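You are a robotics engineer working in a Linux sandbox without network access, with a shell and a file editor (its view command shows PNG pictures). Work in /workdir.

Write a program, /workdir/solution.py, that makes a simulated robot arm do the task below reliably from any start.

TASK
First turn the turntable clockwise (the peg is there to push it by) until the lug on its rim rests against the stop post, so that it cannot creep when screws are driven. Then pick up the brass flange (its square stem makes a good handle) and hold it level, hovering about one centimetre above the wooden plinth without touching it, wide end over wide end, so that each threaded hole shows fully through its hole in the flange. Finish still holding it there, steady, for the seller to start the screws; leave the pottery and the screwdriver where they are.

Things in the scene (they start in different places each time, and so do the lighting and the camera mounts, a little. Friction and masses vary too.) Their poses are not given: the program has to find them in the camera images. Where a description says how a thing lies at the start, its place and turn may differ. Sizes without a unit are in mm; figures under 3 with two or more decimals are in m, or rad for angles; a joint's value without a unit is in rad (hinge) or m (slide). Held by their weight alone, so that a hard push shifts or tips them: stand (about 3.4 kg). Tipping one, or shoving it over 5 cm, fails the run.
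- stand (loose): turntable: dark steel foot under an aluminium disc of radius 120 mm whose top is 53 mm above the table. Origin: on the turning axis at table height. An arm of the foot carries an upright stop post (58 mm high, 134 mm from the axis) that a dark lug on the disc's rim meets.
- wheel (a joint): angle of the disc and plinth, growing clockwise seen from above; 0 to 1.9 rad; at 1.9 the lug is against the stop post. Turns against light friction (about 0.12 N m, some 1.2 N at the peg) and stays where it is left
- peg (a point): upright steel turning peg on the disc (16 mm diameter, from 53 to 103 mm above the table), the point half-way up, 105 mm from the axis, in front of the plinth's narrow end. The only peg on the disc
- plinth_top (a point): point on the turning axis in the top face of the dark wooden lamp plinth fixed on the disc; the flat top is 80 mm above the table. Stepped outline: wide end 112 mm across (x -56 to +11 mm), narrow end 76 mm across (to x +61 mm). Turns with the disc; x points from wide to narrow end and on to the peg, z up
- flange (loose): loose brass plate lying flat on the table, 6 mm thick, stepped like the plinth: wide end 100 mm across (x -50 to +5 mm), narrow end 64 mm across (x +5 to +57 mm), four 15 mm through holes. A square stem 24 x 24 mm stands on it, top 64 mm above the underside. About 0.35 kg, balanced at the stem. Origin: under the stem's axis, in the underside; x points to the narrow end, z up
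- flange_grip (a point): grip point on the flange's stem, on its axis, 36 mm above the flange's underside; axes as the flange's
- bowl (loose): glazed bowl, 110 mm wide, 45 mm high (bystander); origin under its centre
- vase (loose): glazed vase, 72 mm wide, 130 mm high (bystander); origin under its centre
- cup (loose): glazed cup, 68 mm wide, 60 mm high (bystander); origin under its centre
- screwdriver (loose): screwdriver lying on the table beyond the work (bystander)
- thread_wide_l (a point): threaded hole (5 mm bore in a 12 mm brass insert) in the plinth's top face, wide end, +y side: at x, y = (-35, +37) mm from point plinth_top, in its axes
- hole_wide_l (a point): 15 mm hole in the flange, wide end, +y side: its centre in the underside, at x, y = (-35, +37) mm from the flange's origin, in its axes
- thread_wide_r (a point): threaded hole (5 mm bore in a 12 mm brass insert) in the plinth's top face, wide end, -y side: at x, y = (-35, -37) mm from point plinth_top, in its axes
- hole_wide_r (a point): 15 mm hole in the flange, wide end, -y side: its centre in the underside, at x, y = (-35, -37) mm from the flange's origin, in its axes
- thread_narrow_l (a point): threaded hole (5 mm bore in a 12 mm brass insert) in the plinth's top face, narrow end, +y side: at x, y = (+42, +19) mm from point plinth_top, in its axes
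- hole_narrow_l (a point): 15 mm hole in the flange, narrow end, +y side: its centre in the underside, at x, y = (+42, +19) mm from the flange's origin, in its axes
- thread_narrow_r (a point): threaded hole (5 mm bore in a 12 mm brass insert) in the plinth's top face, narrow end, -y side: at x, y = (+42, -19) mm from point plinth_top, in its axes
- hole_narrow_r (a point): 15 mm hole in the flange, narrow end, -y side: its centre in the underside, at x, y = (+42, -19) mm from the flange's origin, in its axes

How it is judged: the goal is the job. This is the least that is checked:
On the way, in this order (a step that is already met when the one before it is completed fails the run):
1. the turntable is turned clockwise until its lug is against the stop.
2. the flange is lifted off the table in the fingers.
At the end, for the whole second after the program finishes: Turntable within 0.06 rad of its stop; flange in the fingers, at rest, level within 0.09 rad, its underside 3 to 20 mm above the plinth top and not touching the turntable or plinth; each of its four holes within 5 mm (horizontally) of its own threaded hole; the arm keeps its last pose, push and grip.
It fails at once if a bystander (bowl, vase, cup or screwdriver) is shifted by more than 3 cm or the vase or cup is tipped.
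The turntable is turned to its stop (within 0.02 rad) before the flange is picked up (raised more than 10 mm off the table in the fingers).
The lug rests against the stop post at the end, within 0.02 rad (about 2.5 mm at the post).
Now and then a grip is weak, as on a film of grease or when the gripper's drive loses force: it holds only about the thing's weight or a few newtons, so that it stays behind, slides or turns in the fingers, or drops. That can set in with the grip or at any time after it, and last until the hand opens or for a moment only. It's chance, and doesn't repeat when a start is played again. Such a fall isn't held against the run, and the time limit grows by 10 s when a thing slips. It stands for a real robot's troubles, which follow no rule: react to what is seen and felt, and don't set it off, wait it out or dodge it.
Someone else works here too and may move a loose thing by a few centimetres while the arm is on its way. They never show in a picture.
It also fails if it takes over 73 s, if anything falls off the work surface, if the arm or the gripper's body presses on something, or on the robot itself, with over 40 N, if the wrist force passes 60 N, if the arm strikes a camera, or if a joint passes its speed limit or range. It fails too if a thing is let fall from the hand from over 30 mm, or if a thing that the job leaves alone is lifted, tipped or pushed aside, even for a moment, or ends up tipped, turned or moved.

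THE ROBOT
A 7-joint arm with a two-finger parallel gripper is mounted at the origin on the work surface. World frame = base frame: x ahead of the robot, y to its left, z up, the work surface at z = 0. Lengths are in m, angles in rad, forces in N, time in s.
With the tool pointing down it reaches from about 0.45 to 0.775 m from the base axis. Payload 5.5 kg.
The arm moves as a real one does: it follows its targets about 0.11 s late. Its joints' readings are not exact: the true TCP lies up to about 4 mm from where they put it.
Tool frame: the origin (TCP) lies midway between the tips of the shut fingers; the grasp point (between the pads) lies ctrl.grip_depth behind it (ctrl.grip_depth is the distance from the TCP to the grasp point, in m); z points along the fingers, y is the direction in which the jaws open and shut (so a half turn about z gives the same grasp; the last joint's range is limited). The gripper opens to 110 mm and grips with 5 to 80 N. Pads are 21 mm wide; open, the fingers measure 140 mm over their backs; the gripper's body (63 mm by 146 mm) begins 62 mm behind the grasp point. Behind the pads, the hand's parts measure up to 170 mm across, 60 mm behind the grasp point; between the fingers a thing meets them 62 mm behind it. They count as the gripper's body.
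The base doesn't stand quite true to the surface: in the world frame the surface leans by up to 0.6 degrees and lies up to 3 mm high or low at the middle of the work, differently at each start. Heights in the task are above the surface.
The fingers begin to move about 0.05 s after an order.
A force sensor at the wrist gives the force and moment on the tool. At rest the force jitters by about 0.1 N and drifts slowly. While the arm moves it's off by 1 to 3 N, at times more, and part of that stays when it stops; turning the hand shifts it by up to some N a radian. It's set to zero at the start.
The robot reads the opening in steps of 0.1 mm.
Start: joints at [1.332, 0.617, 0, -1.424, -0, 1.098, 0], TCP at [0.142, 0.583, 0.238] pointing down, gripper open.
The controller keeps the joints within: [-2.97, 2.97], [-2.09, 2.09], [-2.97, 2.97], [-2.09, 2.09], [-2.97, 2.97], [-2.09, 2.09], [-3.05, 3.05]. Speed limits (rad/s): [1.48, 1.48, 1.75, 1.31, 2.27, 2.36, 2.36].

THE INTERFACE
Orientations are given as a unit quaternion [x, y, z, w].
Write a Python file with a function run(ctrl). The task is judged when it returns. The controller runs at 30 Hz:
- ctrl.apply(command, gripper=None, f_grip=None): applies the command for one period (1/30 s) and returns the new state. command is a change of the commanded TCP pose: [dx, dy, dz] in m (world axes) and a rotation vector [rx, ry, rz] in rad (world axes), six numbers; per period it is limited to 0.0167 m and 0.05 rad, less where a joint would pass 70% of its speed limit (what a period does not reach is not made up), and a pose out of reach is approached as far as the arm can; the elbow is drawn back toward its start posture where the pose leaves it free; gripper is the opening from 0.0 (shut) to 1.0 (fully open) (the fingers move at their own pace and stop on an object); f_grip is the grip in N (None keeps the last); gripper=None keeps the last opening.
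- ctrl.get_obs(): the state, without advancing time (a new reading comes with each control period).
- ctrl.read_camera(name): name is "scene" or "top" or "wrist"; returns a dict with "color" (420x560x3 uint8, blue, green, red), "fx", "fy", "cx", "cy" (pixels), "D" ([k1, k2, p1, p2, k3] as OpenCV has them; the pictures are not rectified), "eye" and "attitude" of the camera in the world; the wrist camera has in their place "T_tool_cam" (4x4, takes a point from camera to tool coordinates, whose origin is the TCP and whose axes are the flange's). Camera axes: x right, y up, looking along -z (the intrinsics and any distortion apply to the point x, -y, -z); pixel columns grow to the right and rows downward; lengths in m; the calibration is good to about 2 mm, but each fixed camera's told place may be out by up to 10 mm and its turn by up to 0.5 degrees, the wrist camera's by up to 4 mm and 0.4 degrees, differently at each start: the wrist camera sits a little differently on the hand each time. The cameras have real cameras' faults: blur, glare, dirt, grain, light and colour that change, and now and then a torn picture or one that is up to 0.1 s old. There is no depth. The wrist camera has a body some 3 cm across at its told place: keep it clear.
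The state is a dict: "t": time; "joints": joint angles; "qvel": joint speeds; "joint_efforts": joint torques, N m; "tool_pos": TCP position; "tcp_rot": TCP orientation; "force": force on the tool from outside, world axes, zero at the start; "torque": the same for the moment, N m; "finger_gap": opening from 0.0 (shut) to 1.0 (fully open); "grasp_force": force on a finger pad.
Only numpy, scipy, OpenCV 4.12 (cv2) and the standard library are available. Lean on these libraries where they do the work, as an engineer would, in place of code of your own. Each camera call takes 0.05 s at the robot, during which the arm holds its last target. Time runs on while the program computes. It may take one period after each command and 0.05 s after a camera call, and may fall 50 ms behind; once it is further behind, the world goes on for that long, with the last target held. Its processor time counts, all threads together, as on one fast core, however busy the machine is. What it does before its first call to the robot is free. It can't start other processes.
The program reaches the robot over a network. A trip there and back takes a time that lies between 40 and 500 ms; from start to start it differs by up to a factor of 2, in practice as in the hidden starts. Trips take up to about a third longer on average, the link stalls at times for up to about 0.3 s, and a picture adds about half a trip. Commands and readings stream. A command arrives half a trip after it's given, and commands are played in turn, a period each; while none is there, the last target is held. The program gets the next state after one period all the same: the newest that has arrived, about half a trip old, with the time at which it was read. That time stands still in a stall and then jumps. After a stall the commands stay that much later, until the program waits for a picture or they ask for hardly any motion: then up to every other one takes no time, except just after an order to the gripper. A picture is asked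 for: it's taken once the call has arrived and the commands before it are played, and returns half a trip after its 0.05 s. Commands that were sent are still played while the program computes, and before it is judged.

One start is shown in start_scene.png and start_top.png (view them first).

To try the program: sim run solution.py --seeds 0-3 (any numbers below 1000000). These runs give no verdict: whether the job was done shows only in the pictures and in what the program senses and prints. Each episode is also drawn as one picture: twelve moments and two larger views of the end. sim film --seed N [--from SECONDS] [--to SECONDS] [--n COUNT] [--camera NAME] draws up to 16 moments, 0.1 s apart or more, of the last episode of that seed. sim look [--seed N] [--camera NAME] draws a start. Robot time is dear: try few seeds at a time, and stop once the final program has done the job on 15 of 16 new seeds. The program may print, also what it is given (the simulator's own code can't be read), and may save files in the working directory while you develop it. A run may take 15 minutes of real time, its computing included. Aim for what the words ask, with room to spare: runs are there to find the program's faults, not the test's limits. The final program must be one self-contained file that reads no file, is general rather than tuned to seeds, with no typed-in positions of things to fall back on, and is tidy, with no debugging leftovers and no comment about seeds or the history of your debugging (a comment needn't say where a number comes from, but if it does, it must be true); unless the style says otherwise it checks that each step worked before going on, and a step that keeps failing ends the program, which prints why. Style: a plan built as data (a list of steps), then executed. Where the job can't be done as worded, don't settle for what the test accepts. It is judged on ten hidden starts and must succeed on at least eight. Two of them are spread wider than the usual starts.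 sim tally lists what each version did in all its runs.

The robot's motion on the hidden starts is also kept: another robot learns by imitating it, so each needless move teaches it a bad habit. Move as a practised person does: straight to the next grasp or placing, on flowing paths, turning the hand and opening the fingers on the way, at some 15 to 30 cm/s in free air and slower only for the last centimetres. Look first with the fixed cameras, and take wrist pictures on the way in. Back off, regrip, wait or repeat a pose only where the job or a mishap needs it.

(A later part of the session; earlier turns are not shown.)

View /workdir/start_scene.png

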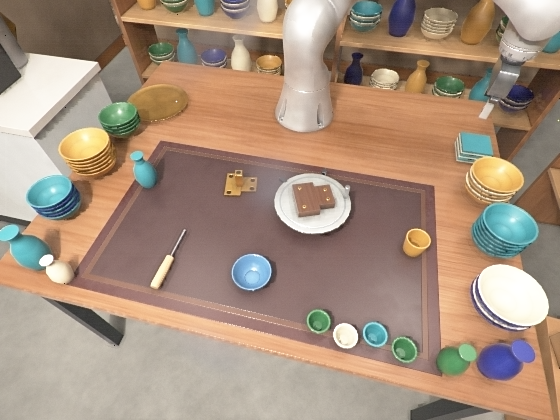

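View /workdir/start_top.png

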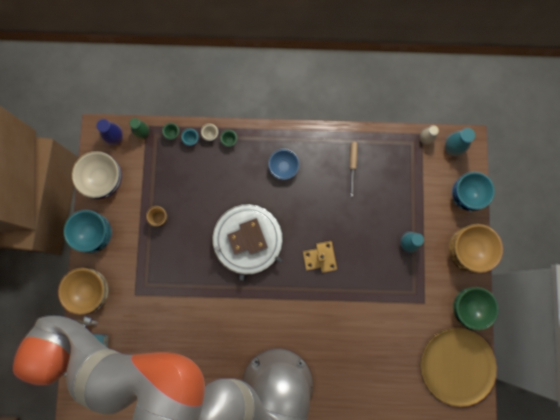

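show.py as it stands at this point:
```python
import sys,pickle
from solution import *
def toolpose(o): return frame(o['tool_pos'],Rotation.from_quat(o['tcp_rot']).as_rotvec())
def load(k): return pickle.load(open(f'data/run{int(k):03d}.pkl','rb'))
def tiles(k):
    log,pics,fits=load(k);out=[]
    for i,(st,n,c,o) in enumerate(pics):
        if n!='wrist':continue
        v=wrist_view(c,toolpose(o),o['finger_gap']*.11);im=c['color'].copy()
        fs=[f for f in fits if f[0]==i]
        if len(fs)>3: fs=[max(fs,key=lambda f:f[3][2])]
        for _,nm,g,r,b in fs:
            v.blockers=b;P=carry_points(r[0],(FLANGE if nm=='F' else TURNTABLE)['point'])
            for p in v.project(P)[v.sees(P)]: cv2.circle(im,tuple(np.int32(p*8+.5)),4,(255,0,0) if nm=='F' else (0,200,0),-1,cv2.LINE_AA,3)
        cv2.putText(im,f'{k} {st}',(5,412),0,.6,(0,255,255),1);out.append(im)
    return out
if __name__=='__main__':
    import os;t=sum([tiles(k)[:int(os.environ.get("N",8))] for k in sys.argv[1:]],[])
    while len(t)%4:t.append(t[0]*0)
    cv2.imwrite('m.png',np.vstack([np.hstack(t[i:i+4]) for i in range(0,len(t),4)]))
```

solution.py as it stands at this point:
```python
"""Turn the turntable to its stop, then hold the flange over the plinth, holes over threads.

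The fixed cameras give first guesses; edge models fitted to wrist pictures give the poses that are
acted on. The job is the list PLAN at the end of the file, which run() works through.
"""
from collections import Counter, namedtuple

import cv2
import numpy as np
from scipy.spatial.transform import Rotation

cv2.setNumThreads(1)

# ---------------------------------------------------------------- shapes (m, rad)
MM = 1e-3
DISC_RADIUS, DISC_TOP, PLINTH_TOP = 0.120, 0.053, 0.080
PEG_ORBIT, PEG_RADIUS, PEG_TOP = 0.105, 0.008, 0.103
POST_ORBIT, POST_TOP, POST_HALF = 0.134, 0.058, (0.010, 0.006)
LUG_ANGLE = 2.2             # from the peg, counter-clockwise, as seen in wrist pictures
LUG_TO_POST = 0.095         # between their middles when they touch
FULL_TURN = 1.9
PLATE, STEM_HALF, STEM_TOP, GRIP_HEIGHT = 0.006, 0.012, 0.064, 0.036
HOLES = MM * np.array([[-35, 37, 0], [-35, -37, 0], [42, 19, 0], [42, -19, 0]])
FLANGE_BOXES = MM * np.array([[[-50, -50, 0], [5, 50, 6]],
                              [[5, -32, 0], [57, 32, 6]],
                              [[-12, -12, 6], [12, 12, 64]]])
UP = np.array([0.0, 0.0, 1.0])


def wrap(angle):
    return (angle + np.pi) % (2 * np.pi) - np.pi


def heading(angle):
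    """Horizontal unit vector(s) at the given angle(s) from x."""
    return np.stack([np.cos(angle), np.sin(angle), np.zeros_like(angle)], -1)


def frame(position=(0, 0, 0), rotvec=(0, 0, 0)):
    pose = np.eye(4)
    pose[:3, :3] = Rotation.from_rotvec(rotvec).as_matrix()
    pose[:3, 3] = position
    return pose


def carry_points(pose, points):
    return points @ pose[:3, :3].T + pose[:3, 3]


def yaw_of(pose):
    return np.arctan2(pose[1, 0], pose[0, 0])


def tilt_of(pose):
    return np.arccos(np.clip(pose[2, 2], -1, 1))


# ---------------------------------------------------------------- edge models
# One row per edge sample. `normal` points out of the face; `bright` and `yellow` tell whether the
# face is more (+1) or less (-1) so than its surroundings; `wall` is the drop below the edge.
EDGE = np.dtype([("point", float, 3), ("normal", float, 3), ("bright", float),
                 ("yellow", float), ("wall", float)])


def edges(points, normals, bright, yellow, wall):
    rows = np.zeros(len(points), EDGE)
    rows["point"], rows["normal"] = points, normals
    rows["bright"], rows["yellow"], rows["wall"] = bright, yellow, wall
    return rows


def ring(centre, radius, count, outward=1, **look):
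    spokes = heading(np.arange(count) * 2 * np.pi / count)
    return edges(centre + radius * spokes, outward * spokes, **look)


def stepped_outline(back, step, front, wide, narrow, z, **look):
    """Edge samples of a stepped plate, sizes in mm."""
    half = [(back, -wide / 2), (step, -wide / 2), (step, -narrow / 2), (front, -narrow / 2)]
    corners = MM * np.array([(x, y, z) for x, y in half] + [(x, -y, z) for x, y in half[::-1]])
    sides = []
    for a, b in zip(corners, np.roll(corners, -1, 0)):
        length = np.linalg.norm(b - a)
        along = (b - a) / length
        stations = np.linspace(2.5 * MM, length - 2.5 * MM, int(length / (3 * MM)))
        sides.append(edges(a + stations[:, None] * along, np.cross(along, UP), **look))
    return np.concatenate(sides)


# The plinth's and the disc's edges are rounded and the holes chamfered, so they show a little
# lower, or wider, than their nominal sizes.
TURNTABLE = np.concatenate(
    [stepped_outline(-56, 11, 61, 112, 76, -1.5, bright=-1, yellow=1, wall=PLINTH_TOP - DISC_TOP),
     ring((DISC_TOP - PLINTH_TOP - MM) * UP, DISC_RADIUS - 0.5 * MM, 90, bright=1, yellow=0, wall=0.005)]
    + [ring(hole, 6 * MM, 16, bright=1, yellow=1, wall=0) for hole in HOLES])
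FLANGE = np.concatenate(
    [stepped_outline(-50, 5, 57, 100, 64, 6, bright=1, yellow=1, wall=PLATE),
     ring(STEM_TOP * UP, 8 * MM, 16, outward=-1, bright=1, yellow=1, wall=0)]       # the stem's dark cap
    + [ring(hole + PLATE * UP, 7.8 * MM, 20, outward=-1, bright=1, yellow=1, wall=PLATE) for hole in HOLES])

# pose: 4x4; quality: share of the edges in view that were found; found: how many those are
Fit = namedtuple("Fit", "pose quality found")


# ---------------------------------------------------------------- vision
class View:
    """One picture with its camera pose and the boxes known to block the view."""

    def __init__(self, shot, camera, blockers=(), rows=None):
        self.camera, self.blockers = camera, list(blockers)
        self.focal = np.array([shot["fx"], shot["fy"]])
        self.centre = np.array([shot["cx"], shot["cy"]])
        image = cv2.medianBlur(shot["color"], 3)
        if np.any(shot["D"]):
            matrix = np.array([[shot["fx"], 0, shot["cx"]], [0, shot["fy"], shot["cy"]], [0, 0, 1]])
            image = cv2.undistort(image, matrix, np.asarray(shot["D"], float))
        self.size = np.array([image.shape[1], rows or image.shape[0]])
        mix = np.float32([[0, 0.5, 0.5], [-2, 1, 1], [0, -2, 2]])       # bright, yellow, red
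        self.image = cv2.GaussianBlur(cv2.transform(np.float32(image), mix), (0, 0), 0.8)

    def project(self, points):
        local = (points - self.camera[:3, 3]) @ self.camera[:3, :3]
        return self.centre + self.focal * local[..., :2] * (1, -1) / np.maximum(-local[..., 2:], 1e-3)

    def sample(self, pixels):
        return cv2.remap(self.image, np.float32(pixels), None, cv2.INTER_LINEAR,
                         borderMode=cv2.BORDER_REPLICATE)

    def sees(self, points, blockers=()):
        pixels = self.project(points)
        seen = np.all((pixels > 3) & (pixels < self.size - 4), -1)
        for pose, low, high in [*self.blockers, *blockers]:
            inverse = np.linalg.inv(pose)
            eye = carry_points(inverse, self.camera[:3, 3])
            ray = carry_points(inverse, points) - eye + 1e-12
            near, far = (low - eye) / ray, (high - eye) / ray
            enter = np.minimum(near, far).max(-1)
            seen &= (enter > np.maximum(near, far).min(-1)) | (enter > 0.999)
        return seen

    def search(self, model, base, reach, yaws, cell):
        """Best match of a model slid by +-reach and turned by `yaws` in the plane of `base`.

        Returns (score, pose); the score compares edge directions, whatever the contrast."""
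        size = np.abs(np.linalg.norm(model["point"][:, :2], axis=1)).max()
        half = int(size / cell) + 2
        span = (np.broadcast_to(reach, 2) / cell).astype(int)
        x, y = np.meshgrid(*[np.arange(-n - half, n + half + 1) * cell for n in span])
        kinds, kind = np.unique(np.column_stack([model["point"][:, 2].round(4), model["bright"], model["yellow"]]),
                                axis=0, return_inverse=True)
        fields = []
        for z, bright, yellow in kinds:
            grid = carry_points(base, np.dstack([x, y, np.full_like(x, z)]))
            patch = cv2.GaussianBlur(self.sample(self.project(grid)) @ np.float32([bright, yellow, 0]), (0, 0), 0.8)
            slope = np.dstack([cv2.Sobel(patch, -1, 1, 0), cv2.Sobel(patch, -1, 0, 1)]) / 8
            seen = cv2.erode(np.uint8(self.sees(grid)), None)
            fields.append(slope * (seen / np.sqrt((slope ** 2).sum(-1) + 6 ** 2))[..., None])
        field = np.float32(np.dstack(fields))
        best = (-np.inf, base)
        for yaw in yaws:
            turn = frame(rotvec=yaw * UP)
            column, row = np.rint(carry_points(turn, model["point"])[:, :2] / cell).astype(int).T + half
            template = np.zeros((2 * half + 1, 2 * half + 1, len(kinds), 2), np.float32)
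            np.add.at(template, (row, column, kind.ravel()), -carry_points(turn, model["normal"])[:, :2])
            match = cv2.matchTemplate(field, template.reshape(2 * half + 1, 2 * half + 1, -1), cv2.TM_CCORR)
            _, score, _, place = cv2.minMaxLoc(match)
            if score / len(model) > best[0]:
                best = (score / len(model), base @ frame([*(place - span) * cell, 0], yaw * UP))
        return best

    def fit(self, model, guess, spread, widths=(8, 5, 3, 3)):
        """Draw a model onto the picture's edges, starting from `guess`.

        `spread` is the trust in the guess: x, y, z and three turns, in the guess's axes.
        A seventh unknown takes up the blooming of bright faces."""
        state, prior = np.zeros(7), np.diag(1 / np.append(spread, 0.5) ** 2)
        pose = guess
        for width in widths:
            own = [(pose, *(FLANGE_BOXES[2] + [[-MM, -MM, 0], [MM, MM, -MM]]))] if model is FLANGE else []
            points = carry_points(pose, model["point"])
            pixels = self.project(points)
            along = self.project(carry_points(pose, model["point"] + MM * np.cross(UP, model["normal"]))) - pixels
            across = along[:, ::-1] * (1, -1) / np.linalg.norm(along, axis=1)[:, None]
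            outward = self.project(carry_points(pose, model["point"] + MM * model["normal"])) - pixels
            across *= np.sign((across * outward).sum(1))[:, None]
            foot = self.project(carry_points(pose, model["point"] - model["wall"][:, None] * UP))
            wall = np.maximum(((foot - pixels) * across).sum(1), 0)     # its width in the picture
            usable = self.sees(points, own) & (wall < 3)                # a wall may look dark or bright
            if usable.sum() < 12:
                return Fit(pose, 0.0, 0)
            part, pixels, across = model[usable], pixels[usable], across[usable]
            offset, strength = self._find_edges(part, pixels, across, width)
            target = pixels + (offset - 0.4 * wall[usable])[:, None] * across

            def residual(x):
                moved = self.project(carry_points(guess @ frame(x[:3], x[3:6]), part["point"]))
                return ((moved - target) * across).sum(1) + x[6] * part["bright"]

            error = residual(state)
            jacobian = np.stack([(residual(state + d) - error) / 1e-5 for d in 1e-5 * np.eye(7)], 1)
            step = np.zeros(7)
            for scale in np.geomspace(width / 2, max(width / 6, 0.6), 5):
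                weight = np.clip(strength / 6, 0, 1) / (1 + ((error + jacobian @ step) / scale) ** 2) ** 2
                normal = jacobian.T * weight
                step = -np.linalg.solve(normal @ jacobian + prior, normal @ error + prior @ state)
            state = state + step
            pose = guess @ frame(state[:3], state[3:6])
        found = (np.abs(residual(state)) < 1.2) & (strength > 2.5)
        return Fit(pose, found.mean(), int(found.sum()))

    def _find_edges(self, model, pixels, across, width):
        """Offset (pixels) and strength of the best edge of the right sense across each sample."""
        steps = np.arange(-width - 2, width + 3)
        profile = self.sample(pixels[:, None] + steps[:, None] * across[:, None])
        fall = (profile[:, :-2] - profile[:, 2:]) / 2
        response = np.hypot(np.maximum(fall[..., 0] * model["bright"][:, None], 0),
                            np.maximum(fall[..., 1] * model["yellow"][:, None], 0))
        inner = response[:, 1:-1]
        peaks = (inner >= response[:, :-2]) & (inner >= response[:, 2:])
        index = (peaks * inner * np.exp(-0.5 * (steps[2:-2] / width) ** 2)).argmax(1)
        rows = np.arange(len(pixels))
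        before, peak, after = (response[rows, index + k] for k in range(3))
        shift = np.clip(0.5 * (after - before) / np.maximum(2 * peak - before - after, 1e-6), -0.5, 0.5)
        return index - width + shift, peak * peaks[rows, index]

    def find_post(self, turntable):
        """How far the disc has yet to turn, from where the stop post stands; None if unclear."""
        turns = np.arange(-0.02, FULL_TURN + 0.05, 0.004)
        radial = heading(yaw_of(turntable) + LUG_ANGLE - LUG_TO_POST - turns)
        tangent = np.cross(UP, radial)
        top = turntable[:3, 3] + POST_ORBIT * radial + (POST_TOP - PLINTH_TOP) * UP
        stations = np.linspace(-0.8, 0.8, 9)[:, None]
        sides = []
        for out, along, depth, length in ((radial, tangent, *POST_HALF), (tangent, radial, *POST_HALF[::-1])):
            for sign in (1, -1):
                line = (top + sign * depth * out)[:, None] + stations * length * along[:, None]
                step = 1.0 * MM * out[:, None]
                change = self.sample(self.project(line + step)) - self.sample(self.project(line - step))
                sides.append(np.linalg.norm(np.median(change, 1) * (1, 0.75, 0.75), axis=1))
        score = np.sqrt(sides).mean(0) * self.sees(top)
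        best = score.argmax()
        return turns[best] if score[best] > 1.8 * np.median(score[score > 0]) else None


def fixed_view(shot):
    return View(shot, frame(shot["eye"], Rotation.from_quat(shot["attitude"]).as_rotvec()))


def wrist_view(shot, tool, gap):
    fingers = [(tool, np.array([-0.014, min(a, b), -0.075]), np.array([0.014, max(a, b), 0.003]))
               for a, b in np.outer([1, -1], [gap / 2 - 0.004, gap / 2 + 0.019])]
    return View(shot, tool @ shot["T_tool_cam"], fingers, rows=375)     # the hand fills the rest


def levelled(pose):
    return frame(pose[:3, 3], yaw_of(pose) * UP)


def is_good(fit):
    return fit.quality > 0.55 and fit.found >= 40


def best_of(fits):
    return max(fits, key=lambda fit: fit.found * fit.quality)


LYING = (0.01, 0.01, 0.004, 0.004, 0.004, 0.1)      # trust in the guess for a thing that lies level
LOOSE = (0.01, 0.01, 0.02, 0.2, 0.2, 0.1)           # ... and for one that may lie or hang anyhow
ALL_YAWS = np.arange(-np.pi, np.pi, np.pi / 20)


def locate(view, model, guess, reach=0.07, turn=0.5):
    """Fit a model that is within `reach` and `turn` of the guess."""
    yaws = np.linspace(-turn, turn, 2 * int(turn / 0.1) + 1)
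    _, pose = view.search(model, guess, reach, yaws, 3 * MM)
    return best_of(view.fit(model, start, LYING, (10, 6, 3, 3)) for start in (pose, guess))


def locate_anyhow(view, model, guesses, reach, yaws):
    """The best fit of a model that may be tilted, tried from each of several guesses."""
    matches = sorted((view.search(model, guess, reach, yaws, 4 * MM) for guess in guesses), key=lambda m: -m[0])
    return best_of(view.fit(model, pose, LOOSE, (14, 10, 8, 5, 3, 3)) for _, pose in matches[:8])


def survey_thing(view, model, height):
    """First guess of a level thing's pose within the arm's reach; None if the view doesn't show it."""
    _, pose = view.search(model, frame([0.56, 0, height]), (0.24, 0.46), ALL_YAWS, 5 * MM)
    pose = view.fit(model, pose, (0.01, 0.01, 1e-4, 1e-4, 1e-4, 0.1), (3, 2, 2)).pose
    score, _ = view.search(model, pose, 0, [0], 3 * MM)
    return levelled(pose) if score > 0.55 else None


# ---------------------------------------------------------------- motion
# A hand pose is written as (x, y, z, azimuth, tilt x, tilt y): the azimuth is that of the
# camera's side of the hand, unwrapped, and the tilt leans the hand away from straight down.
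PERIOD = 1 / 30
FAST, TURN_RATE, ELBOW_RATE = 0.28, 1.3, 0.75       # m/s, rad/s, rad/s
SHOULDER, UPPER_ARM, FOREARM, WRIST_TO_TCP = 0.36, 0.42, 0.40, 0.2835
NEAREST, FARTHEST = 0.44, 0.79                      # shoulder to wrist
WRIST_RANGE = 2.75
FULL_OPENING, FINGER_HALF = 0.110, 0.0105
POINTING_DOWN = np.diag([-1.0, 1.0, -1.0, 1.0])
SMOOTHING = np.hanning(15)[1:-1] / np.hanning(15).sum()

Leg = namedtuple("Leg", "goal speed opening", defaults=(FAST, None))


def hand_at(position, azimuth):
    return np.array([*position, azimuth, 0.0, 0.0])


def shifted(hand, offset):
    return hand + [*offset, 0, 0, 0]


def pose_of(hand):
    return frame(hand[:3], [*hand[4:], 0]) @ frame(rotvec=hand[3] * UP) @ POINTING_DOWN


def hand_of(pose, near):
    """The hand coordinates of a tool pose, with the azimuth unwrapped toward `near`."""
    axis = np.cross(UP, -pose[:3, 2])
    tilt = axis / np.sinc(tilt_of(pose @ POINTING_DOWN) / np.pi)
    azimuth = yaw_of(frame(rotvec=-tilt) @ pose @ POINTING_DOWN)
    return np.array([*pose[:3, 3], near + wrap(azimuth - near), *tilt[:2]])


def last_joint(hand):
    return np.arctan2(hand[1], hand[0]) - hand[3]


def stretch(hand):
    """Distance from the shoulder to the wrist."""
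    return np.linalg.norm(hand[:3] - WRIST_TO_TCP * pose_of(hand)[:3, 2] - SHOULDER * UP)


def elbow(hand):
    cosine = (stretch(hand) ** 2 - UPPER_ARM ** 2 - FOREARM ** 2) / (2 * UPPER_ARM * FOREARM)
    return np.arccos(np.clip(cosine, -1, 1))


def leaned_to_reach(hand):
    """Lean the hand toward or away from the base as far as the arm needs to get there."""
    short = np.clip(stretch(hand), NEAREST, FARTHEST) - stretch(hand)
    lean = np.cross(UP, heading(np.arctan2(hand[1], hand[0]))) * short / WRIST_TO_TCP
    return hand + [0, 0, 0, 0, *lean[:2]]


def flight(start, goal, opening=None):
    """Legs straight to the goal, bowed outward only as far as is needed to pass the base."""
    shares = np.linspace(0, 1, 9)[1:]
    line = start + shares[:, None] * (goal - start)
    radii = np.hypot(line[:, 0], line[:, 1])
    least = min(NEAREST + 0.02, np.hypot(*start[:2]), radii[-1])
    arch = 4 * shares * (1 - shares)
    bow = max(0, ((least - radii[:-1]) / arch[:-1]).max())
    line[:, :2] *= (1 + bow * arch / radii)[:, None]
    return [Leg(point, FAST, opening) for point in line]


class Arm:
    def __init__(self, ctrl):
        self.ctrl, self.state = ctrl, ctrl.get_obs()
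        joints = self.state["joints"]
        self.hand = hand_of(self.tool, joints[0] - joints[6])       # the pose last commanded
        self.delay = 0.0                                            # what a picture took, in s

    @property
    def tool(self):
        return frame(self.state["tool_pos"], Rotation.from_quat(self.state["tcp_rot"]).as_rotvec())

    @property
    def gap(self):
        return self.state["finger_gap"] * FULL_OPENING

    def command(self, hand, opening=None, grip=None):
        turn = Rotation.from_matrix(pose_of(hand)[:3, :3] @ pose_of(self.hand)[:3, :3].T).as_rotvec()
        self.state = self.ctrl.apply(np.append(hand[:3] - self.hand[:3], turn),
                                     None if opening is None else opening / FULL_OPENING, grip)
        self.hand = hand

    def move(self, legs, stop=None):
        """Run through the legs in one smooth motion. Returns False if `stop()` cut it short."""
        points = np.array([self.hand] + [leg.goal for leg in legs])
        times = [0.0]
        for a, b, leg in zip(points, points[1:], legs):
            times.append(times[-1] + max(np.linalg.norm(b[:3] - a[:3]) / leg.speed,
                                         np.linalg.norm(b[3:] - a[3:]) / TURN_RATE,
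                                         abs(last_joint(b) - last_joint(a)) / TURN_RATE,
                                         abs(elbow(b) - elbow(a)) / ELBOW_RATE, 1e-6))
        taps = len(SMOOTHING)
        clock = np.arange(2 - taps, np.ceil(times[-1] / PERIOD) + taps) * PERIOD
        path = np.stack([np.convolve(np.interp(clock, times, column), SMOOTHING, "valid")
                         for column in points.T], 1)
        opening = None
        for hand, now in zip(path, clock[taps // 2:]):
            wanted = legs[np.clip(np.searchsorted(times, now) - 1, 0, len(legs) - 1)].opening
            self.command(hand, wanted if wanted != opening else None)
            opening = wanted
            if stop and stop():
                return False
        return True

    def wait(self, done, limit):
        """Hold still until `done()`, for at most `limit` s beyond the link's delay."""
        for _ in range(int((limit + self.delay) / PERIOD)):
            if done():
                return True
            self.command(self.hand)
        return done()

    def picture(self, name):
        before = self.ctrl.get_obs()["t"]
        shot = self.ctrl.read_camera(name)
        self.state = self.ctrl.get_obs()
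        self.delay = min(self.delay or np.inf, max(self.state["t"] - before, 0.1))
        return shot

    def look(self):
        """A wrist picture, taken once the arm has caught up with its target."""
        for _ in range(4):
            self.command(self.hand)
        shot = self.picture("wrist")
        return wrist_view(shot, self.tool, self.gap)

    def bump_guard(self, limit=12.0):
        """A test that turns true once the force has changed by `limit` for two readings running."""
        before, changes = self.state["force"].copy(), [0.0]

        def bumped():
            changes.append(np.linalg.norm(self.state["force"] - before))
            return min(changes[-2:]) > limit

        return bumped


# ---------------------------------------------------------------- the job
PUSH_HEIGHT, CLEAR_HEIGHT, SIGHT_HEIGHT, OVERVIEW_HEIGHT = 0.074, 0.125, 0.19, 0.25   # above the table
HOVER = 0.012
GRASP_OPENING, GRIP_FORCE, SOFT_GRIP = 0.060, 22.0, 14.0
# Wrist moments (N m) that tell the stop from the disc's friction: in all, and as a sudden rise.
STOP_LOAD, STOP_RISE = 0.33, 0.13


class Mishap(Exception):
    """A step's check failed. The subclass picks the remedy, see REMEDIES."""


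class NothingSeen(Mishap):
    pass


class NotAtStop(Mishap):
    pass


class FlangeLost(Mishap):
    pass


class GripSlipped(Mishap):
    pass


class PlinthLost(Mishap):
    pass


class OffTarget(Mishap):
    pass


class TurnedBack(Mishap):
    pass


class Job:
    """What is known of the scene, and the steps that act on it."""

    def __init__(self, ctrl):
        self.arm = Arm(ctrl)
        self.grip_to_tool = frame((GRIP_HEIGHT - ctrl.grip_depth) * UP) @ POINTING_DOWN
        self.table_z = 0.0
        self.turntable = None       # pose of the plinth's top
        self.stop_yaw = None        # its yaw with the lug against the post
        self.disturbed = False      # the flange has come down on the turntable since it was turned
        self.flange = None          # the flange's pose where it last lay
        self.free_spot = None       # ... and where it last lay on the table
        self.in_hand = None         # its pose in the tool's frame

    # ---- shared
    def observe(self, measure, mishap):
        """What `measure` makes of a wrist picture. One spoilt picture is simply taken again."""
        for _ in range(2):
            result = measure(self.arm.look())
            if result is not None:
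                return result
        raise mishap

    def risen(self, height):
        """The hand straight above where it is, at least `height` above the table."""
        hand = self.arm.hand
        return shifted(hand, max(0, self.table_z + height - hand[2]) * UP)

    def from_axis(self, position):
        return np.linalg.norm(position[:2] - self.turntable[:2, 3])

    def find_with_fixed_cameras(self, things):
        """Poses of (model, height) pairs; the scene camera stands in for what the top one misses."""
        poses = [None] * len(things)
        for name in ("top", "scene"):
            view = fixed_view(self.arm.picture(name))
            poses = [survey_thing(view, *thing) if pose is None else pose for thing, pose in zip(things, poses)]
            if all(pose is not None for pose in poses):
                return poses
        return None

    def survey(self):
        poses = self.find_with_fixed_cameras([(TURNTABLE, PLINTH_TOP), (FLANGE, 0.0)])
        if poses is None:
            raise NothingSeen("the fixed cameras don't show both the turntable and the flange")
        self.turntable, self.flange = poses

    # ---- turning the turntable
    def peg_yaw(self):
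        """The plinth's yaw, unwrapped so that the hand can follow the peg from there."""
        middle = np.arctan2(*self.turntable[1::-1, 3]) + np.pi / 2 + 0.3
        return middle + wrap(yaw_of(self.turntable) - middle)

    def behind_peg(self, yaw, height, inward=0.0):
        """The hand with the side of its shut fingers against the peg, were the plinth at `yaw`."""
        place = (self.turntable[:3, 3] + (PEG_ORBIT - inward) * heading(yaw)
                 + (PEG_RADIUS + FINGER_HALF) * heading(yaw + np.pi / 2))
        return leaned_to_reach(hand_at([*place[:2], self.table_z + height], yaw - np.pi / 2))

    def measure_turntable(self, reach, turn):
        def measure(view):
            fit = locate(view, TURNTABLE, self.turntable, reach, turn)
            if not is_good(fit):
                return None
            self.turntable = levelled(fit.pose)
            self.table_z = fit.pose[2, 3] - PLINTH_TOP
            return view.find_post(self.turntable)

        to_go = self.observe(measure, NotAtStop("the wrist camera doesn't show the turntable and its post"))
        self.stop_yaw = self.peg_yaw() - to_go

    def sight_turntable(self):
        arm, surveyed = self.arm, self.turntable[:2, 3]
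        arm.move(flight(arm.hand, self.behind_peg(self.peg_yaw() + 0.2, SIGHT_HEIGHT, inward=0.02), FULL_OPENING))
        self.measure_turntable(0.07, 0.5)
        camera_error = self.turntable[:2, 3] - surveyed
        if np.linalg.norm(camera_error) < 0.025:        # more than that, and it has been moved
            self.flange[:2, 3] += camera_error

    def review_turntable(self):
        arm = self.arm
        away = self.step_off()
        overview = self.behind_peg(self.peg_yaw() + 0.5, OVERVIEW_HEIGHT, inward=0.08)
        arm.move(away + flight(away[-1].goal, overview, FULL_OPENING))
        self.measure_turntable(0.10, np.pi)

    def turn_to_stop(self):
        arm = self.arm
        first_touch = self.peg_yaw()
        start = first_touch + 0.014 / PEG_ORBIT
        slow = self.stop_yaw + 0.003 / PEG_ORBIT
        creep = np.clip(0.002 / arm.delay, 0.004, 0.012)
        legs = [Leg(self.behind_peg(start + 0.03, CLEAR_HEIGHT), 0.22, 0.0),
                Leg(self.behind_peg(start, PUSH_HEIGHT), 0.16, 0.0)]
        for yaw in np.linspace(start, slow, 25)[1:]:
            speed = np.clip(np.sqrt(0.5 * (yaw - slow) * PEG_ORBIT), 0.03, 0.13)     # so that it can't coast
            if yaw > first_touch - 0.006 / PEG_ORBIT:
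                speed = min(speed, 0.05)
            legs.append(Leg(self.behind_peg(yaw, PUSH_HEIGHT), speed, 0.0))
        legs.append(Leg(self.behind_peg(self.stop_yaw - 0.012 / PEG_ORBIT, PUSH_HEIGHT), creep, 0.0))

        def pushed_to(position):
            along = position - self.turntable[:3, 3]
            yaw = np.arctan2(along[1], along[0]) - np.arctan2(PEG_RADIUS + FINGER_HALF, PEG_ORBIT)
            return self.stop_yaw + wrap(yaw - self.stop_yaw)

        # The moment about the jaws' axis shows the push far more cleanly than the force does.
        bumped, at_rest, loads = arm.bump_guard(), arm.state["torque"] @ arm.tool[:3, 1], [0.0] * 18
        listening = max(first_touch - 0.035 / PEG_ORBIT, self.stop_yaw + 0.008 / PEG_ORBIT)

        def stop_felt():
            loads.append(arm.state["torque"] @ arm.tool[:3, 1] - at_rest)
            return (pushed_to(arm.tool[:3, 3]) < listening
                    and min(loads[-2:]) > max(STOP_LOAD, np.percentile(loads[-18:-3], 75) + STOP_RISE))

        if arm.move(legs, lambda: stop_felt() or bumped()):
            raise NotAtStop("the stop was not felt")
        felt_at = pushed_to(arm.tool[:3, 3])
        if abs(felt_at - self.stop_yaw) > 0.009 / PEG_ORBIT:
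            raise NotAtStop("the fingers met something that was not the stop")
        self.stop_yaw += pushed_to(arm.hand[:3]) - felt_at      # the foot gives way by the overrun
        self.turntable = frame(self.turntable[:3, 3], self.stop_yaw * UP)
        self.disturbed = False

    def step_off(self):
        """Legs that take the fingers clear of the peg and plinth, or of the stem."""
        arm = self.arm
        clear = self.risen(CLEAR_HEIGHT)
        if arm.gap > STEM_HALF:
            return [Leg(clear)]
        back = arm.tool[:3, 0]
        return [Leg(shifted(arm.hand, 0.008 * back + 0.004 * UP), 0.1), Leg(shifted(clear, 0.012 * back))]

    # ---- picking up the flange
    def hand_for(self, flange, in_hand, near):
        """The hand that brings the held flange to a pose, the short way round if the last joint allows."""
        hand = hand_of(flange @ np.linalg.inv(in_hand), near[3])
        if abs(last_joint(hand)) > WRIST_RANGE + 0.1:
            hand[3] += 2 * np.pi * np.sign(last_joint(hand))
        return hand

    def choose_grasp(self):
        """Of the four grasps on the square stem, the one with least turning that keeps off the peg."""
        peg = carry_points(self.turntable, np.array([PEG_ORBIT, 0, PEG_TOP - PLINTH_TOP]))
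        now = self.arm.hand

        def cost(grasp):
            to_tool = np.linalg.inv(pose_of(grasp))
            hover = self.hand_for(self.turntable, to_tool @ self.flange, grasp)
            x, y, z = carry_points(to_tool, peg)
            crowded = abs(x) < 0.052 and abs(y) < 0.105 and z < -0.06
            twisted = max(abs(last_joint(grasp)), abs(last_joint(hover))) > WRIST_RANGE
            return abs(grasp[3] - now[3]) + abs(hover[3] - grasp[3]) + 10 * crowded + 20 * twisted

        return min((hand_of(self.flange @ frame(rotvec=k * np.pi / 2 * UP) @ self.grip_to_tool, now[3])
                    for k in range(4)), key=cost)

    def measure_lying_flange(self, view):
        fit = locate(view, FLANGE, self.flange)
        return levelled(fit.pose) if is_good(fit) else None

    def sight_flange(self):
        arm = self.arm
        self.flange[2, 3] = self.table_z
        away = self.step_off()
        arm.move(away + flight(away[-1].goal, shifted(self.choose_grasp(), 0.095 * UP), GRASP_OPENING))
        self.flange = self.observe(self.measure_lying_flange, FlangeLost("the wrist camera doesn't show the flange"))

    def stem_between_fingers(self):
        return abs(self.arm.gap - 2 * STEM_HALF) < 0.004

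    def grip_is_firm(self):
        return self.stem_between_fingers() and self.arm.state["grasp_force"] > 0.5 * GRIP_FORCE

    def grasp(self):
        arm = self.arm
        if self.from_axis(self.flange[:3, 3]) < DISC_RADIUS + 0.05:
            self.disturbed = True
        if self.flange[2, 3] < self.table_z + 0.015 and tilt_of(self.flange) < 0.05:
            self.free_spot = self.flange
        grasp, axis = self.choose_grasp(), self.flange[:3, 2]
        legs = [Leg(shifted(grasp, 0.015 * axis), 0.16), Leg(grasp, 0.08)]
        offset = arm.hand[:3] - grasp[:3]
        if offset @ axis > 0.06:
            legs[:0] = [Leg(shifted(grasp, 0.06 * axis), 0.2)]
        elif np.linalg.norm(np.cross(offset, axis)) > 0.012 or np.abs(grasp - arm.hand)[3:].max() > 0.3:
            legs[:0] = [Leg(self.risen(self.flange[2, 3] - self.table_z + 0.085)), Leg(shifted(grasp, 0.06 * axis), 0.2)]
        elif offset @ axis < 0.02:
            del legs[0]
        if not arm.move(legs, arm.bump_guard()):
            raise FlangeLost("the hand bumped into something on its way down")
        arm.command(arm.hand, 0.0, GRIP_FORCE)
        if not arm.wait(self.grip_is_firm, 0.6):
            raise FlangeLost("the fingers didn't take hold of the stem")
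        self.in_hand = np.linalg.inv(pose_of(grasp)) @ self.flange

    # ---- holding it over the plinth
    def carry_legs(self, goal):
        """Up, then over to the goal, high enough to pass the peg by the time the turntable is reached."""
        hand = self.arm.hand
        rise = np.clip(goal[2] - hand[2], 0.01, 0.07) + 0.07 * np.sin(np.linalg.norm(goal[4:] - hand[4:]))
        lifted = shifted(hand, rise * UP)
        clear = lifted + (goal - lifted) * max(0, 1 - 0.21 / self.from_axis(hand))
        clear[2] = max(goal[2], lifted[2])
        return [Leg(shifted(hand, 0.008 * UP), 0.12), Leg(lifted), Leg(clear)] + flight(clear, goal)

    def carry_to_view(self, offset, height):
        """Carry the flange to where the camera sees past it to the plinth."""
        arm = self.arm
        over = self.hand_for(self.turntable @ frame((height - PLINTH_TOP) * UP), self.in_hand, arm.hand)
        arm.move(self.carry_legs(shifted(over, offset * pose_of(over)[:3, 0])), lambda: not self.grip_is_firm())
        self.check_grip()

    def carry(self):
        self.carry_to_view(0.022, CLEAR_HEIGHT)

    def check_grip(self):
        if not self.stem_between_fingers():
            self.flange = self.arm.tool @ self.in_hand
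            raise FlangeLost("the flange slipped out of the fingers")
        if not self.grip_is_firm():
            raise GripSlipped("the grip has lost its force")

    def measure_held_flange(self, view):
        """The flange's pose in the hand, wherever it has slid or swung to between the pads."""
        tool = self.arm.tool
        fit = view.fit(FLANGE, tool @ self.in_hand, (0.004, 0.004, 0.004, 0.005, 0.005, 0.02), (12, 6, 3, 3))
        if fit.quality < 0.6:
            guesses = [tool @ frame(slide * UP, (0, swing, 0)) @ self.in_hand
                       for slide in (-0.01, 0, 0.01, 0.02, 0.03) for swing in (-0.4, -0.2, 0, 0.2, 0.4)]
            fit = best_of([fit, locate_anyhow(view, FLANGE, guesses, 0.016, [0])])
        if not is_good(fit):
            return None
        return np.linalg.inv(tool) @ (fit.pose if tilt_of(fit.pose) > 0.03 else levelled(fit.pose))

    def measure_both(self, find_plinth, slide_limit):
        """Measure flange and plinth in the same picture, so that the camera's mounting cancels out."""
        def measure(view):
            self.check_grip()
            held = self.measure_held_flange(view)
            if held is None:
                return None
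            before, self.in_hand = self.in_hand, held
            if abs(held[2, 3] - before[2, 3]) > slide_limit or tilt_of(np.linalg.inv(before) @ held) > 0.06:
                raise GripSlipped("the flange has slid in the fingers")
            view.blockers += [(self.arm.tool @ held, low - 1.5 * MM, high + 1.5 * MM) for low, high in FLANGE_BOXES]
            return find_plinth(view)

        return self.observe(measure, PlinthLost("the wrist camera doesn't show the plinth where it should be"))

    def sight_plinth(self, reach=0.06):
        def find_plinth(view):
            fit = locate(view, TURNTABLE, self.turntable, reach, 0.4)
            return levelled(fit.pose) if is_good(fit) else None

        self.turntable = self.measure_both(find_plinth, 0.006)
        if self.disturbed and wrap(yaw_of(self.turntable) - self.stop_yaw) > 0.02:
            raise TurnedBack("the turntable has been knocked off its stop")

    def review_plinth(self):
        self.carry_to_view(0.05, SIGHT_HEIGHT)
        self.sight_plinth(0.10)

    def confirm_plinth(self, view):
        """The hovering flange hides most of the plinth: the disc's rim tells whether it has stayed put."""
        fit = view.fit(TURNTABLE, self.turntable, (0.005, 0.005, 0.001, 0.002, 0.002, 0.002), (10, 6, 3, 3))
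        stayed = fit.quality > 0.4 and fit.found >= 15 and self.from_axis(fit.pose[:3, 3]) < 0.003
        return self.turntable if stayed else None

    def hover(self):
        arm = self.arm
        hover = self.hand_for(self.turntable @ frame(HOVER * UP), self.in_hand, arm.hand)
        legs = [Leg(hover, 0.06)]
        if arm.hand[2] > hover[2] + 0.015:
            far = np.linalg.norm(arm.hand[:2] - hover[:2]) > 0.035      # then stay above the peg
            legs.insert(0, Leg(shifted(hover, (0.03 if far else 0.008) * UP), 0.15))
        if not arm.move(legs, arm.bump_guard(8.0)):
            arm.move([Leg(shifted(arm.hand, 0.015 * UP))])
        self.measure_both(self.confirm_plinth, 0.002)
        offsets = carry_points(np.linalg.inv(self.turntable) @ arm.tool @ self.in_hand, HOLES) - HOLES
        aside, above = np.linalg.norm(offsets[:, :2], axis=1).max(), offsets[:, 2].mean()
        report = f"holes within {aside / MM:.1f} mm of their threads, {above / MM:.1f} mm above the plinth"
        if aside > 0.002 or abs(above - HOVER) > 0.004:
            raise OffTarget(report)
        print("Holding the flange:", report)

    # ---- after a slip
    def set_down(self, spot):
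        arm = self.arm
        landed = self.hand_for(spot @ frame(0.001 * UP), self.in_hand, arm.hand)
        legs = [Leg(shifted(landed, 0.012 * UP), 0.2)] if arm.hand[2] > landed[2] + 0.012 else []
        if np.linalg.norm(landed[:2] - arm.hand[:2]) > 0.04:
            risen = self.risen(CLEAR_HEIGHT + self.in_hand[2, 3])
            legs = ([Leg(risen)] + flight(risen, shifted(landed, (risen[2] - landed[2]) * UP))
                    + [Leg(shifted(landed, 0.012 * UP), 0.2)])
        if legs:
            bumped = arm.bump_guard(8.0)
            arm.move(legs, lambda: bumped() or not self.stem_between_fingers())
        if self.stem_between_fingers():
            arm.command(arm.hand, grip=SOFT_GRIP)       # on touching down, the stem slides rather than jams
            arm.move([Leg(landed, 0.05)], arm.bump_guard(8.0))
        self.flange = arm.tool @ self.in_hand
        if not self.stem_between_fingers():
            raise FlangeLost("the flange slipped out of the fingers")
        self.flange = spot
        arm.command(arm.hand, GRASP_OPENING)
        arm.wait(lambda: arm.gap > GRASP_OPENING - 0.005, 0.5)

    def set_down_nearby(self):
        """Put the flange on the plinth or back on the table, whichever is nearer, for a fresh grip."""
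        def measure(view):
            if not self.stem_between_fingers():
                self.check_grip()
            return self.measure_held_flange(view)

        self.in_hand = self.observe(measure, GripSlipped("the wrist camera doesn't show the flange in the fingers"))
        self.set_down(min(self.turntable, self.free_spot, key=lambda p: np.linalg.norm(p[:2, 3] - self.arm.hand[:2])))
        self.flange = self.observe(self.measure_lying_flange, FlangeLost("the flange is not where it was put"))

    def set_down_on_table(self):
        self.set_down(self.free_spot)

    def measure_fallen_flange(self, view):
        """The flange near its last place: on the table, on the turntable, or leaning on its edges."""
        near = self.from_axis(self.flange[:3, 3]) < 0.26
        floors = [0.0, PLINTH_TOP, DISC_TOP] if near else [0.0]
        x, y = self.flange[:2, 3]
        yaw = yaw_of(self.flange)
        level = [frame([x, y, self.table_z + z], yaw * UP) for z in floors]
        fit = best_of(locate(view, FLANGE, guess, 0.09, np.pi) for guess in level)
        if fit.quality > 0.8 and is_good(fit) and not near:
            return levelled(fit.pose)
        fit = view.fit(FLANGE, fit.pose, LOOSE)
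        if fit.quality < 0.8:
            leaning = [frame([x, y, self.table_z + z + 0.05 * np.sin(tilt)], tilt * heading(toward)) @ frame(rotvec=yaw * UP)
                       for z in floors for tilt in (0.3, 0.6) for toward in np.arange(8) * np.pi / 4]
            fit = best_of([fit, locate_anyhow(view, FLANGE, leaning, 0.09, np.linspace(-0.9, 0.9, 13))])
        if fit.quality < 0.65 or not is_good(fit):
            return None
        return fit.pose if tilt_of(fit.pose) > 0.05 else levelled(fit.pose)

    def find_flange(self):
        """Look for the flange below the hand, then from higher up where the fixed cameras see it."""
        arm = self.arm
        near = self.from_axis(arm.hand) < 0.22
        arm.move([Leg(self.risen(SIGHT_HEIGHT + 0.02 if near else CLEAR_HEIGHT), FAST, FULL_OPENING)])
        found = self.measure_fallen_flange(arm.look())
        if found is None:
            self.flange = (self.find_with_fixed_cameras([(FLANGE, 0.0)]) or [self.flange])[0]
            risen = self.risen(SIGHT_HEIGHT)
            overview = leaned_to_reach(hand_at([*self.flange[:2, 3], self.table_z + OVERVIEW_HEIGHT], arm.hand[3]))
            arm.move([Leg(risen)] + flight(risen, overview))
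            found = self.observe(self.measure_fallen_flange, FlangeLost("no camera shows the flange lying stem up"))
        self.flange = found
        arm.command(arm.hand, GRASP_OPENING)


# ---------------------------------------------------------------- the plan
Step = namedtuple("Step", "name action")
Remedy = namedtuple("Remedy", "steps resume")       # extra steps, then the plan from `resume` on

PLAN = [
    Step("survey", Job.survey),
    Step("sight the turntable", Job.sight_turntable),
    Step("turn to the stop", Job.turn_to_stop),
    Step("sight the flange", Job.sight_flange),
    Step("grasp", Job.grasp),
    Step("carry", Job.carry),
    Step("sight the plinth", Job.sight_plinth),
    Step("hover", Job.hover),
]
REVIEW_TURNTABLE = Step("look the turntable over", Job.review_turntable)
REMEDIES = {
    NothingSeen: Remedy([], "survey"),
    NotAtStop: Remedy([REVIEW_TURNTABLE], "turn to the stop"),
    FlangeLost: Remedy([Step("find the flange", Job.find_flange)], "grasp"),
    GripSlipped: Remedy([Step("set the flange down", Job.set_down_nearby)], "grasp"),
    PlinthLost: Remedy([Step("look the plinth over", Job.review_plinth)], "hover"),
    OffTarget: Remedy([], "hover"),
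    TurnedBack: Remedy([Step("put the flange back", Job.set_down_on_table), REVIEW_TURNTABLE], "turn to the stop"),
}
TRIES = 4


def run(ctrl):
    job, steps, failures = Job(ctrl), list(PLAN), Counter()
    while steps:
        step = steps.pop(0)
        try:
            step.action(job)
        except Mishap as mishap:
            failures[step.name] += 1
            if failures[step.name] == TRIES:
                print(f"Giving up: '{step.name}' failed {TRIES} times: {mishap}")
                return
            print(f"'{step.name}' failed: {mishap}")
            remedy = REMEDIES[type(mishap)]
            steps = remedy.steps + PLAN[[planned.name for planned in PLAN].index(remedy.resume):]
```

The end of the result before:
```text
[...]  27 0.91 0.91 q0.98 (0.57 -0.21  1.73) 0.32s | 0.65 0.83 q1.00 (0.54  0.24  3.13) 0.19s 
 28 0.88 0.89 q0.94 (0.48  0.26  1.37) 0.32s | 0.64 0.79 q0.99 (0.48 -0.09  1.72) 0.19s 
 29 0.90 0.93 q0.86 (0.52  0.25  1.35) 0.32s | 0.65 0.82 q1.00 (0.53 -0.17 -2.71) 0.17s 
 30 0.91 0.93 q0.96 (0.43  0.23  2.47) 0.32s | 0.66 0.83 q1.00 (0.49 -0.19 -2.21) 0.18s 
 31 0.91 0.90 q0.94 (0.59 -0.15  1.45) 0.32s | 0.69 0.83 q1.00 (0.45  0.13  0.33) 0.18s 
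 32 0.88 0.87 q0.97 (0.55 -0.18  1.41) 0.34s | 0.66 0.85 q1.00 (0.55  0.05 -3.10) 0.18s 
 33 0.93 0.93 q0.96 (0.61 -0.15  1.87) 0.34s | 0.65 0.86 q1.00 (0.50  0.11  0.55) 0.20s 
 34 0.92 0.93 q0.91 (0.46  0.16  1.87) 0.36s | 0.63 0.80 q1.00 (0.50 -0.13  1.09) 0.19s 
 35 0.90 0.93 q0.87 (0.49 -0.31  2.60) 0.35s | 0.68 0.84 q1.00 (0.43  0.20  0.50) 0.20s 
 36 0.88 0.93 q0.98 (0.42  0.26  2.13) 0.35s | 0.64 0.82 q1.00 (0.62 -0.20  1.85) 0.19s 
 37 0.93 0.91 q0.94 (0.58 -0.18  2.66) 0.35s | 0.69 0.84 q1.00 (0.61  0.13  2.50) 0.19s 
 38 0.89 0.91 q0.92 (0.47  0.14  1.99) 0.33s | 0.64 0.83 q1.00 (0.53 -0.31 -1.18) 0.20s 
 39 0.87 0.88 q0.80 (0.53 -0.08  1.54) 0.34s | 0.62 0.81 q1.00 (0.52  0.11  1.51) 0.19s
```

```bash
cd /workdir; cat > t4.py <<'E'
from show import *
import solution as S,inspect
src=inspect.getsource(View.find_post).replace("return turns[best] if","return turns,score\n        return turns[best] if")
import textwrap;exec(textwrap.dedent(src),S.__dict__)
for k in range(0,19):
    log,pics,fits=load(k)
    i,_,_,r,_=[f for f in fits if f[1]=='T' and pics[f[0]][1]=='wrist'][0];T=levelled(r[0])
    st,n,c,o=pics[i];v=wrist_view(c,toolpose(o),o['finger_gap']*.11);t,s=S.find_post(v,T);b=s.argmax()
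    vis=t[s>0];out='%d turn %.2f best %.1f med %.1f second %.1f visible from %.2f'%(k,t[b],s[b],np.median(s[s>0]),s[abs(t-t[b])>.05].max(),vis.min())+' gaps '+str(vis[1:][np.diff(vis)>.01].round(2))+str(vis[:-1][np.diff(vis)>.01].round(2))
    L=[l for l in log if l[0]=='turn to the stop'];fin=[f for f in fits if f[1]=='T' and pics[f[0]][0]=='sight the plinth']
    if fin and k not in(10,14):
        cmd=pics[i][3]['tool_pos']+sum(l[1][:3] for l in L);a=lambda p:np.arctan2(*(p-T[:3,3])[1::-1])
        over=wrap(a(cmd)-a(L[-1][3]['tool_pos']));out+=' over %.3f resid %.3f'%(over,wrap(yaw_of(fin[0][3][0])-(yaw_of(T)-t[b]+over)))
    print(out)
for k,tm in ((5,6.4),(6,2.6),(13,8.5),(12,8.0),(16,2.5)):
    log,pics,fits=load(k);F=[f for f in fits if f[1]=='F'][0][3][0][:3,3]
    o=min((l[3] for l in log),key=lambda o:abs(o['t']-tm));d=o['tool_pos']-F
    print(k,'dist xy %.3f z %.3f 3d %.3f'%(np.hypot(*d[:2]),d[2],np.linalg.norm(d)))
E
python3 t4.py; sim film --seed 8 --from 8.2 --to 9.4 --n 12 --camera wrist
```

```text
0 turn 0.88 best 4.4 med 0.9 second 2.3 visible from 0.07 gaps [][]
1 turn 1.41 best 5.6 med 1.1 second 3.9 visible from 0.09 gaps [][]
2 turn 1.08 best 3.9 med 0.9 second 2.4 visible from 0.22 gaps [][]
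3 turn 1.08 best 4.2 med 0.9 second 2.6 visible from 0.09 gaps [][] over -0.020 resid 0.011
4 turn 1.41 best 5.5 med 1.1 second 3.4 visible from -0.02 gaps [][] over -0.020 resid 0.004
5 turn 0.88 best 4.5 med 0.9 second 2.3 visible from -0.02 gaps [][] over -0.020 resid 0.009
6 turn 1.22 best 4.5 med 1.0 second 2.4 visible from -0.01 gaps [][] over -0.021 resid 0.011
7 turn 0.93 best 5.9 med 1.0 second 2.8 visible from 0.09 gaps [][] over -0.026 resid 0.003
8 turn 1.25 best 3.9 med 1.4 second 3.1 visible from 0.00 gaps [][] over -0.024 resid -0.003
9 turn 1.30 best 5.2 med 1.5 second 3.1 visible from 0.06 gaps [][] over -0.041 resid 0.006
10 turn 1.28 best 4.2 med 0.9 second 2.1 visible from -0.02 gaps [][]
11 turn 1.21 best 5.3 med 1.3 second 2.7 visible from 0.07 gaps [][] over -0.045 resid 0.012
12 turn 0.90 best 6.5 med 1.4 second 4.3 visible from -0.02 gaps [][] over -0.023 resid 0.008
13 turn 1.62 best 3.9 med 1.3 second 2.3 visible from -0.00 gaps [][] over -0.020 resid 0.002
14 turn 1.47 best 5.0 med 0.9 second 4.2 visible from -0.00 gaps [][]
15 turn 0.87 best 4.1 med 1.1 second 2.0 visible from 0.05 gaps [][] over -0.022 resid 0.018
16 turn 0.82 best 5.0 med 1.0 second 2.2 visible from 0.01 gaps [][] over -0.024 resid 0.008
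17 turn 1.02 best 4.3 med 1.2 second 2.7 visible from 0.02 gaps [][] over -0.019 resid 0.003
18 turn 1.77 best 4.4 med 1.1 second 2.7 visible from -0.02 gaps [][] over -0.022 resid -0.003
5 dist xy 0.149 z 0.122 3d 0.192
6 dist xy 0.233 z 0.210 3d 0.314
13 dist xy 0.156 z 0.123 3d 0.199
12 dist xy 0.150 z 0.125 3d 0.195
16 dist xy 0.193 z 0.213 3d 0.288
picture: /workdir/pics/part_7_8.png
```

View /workdir/pics/part_7_8.png

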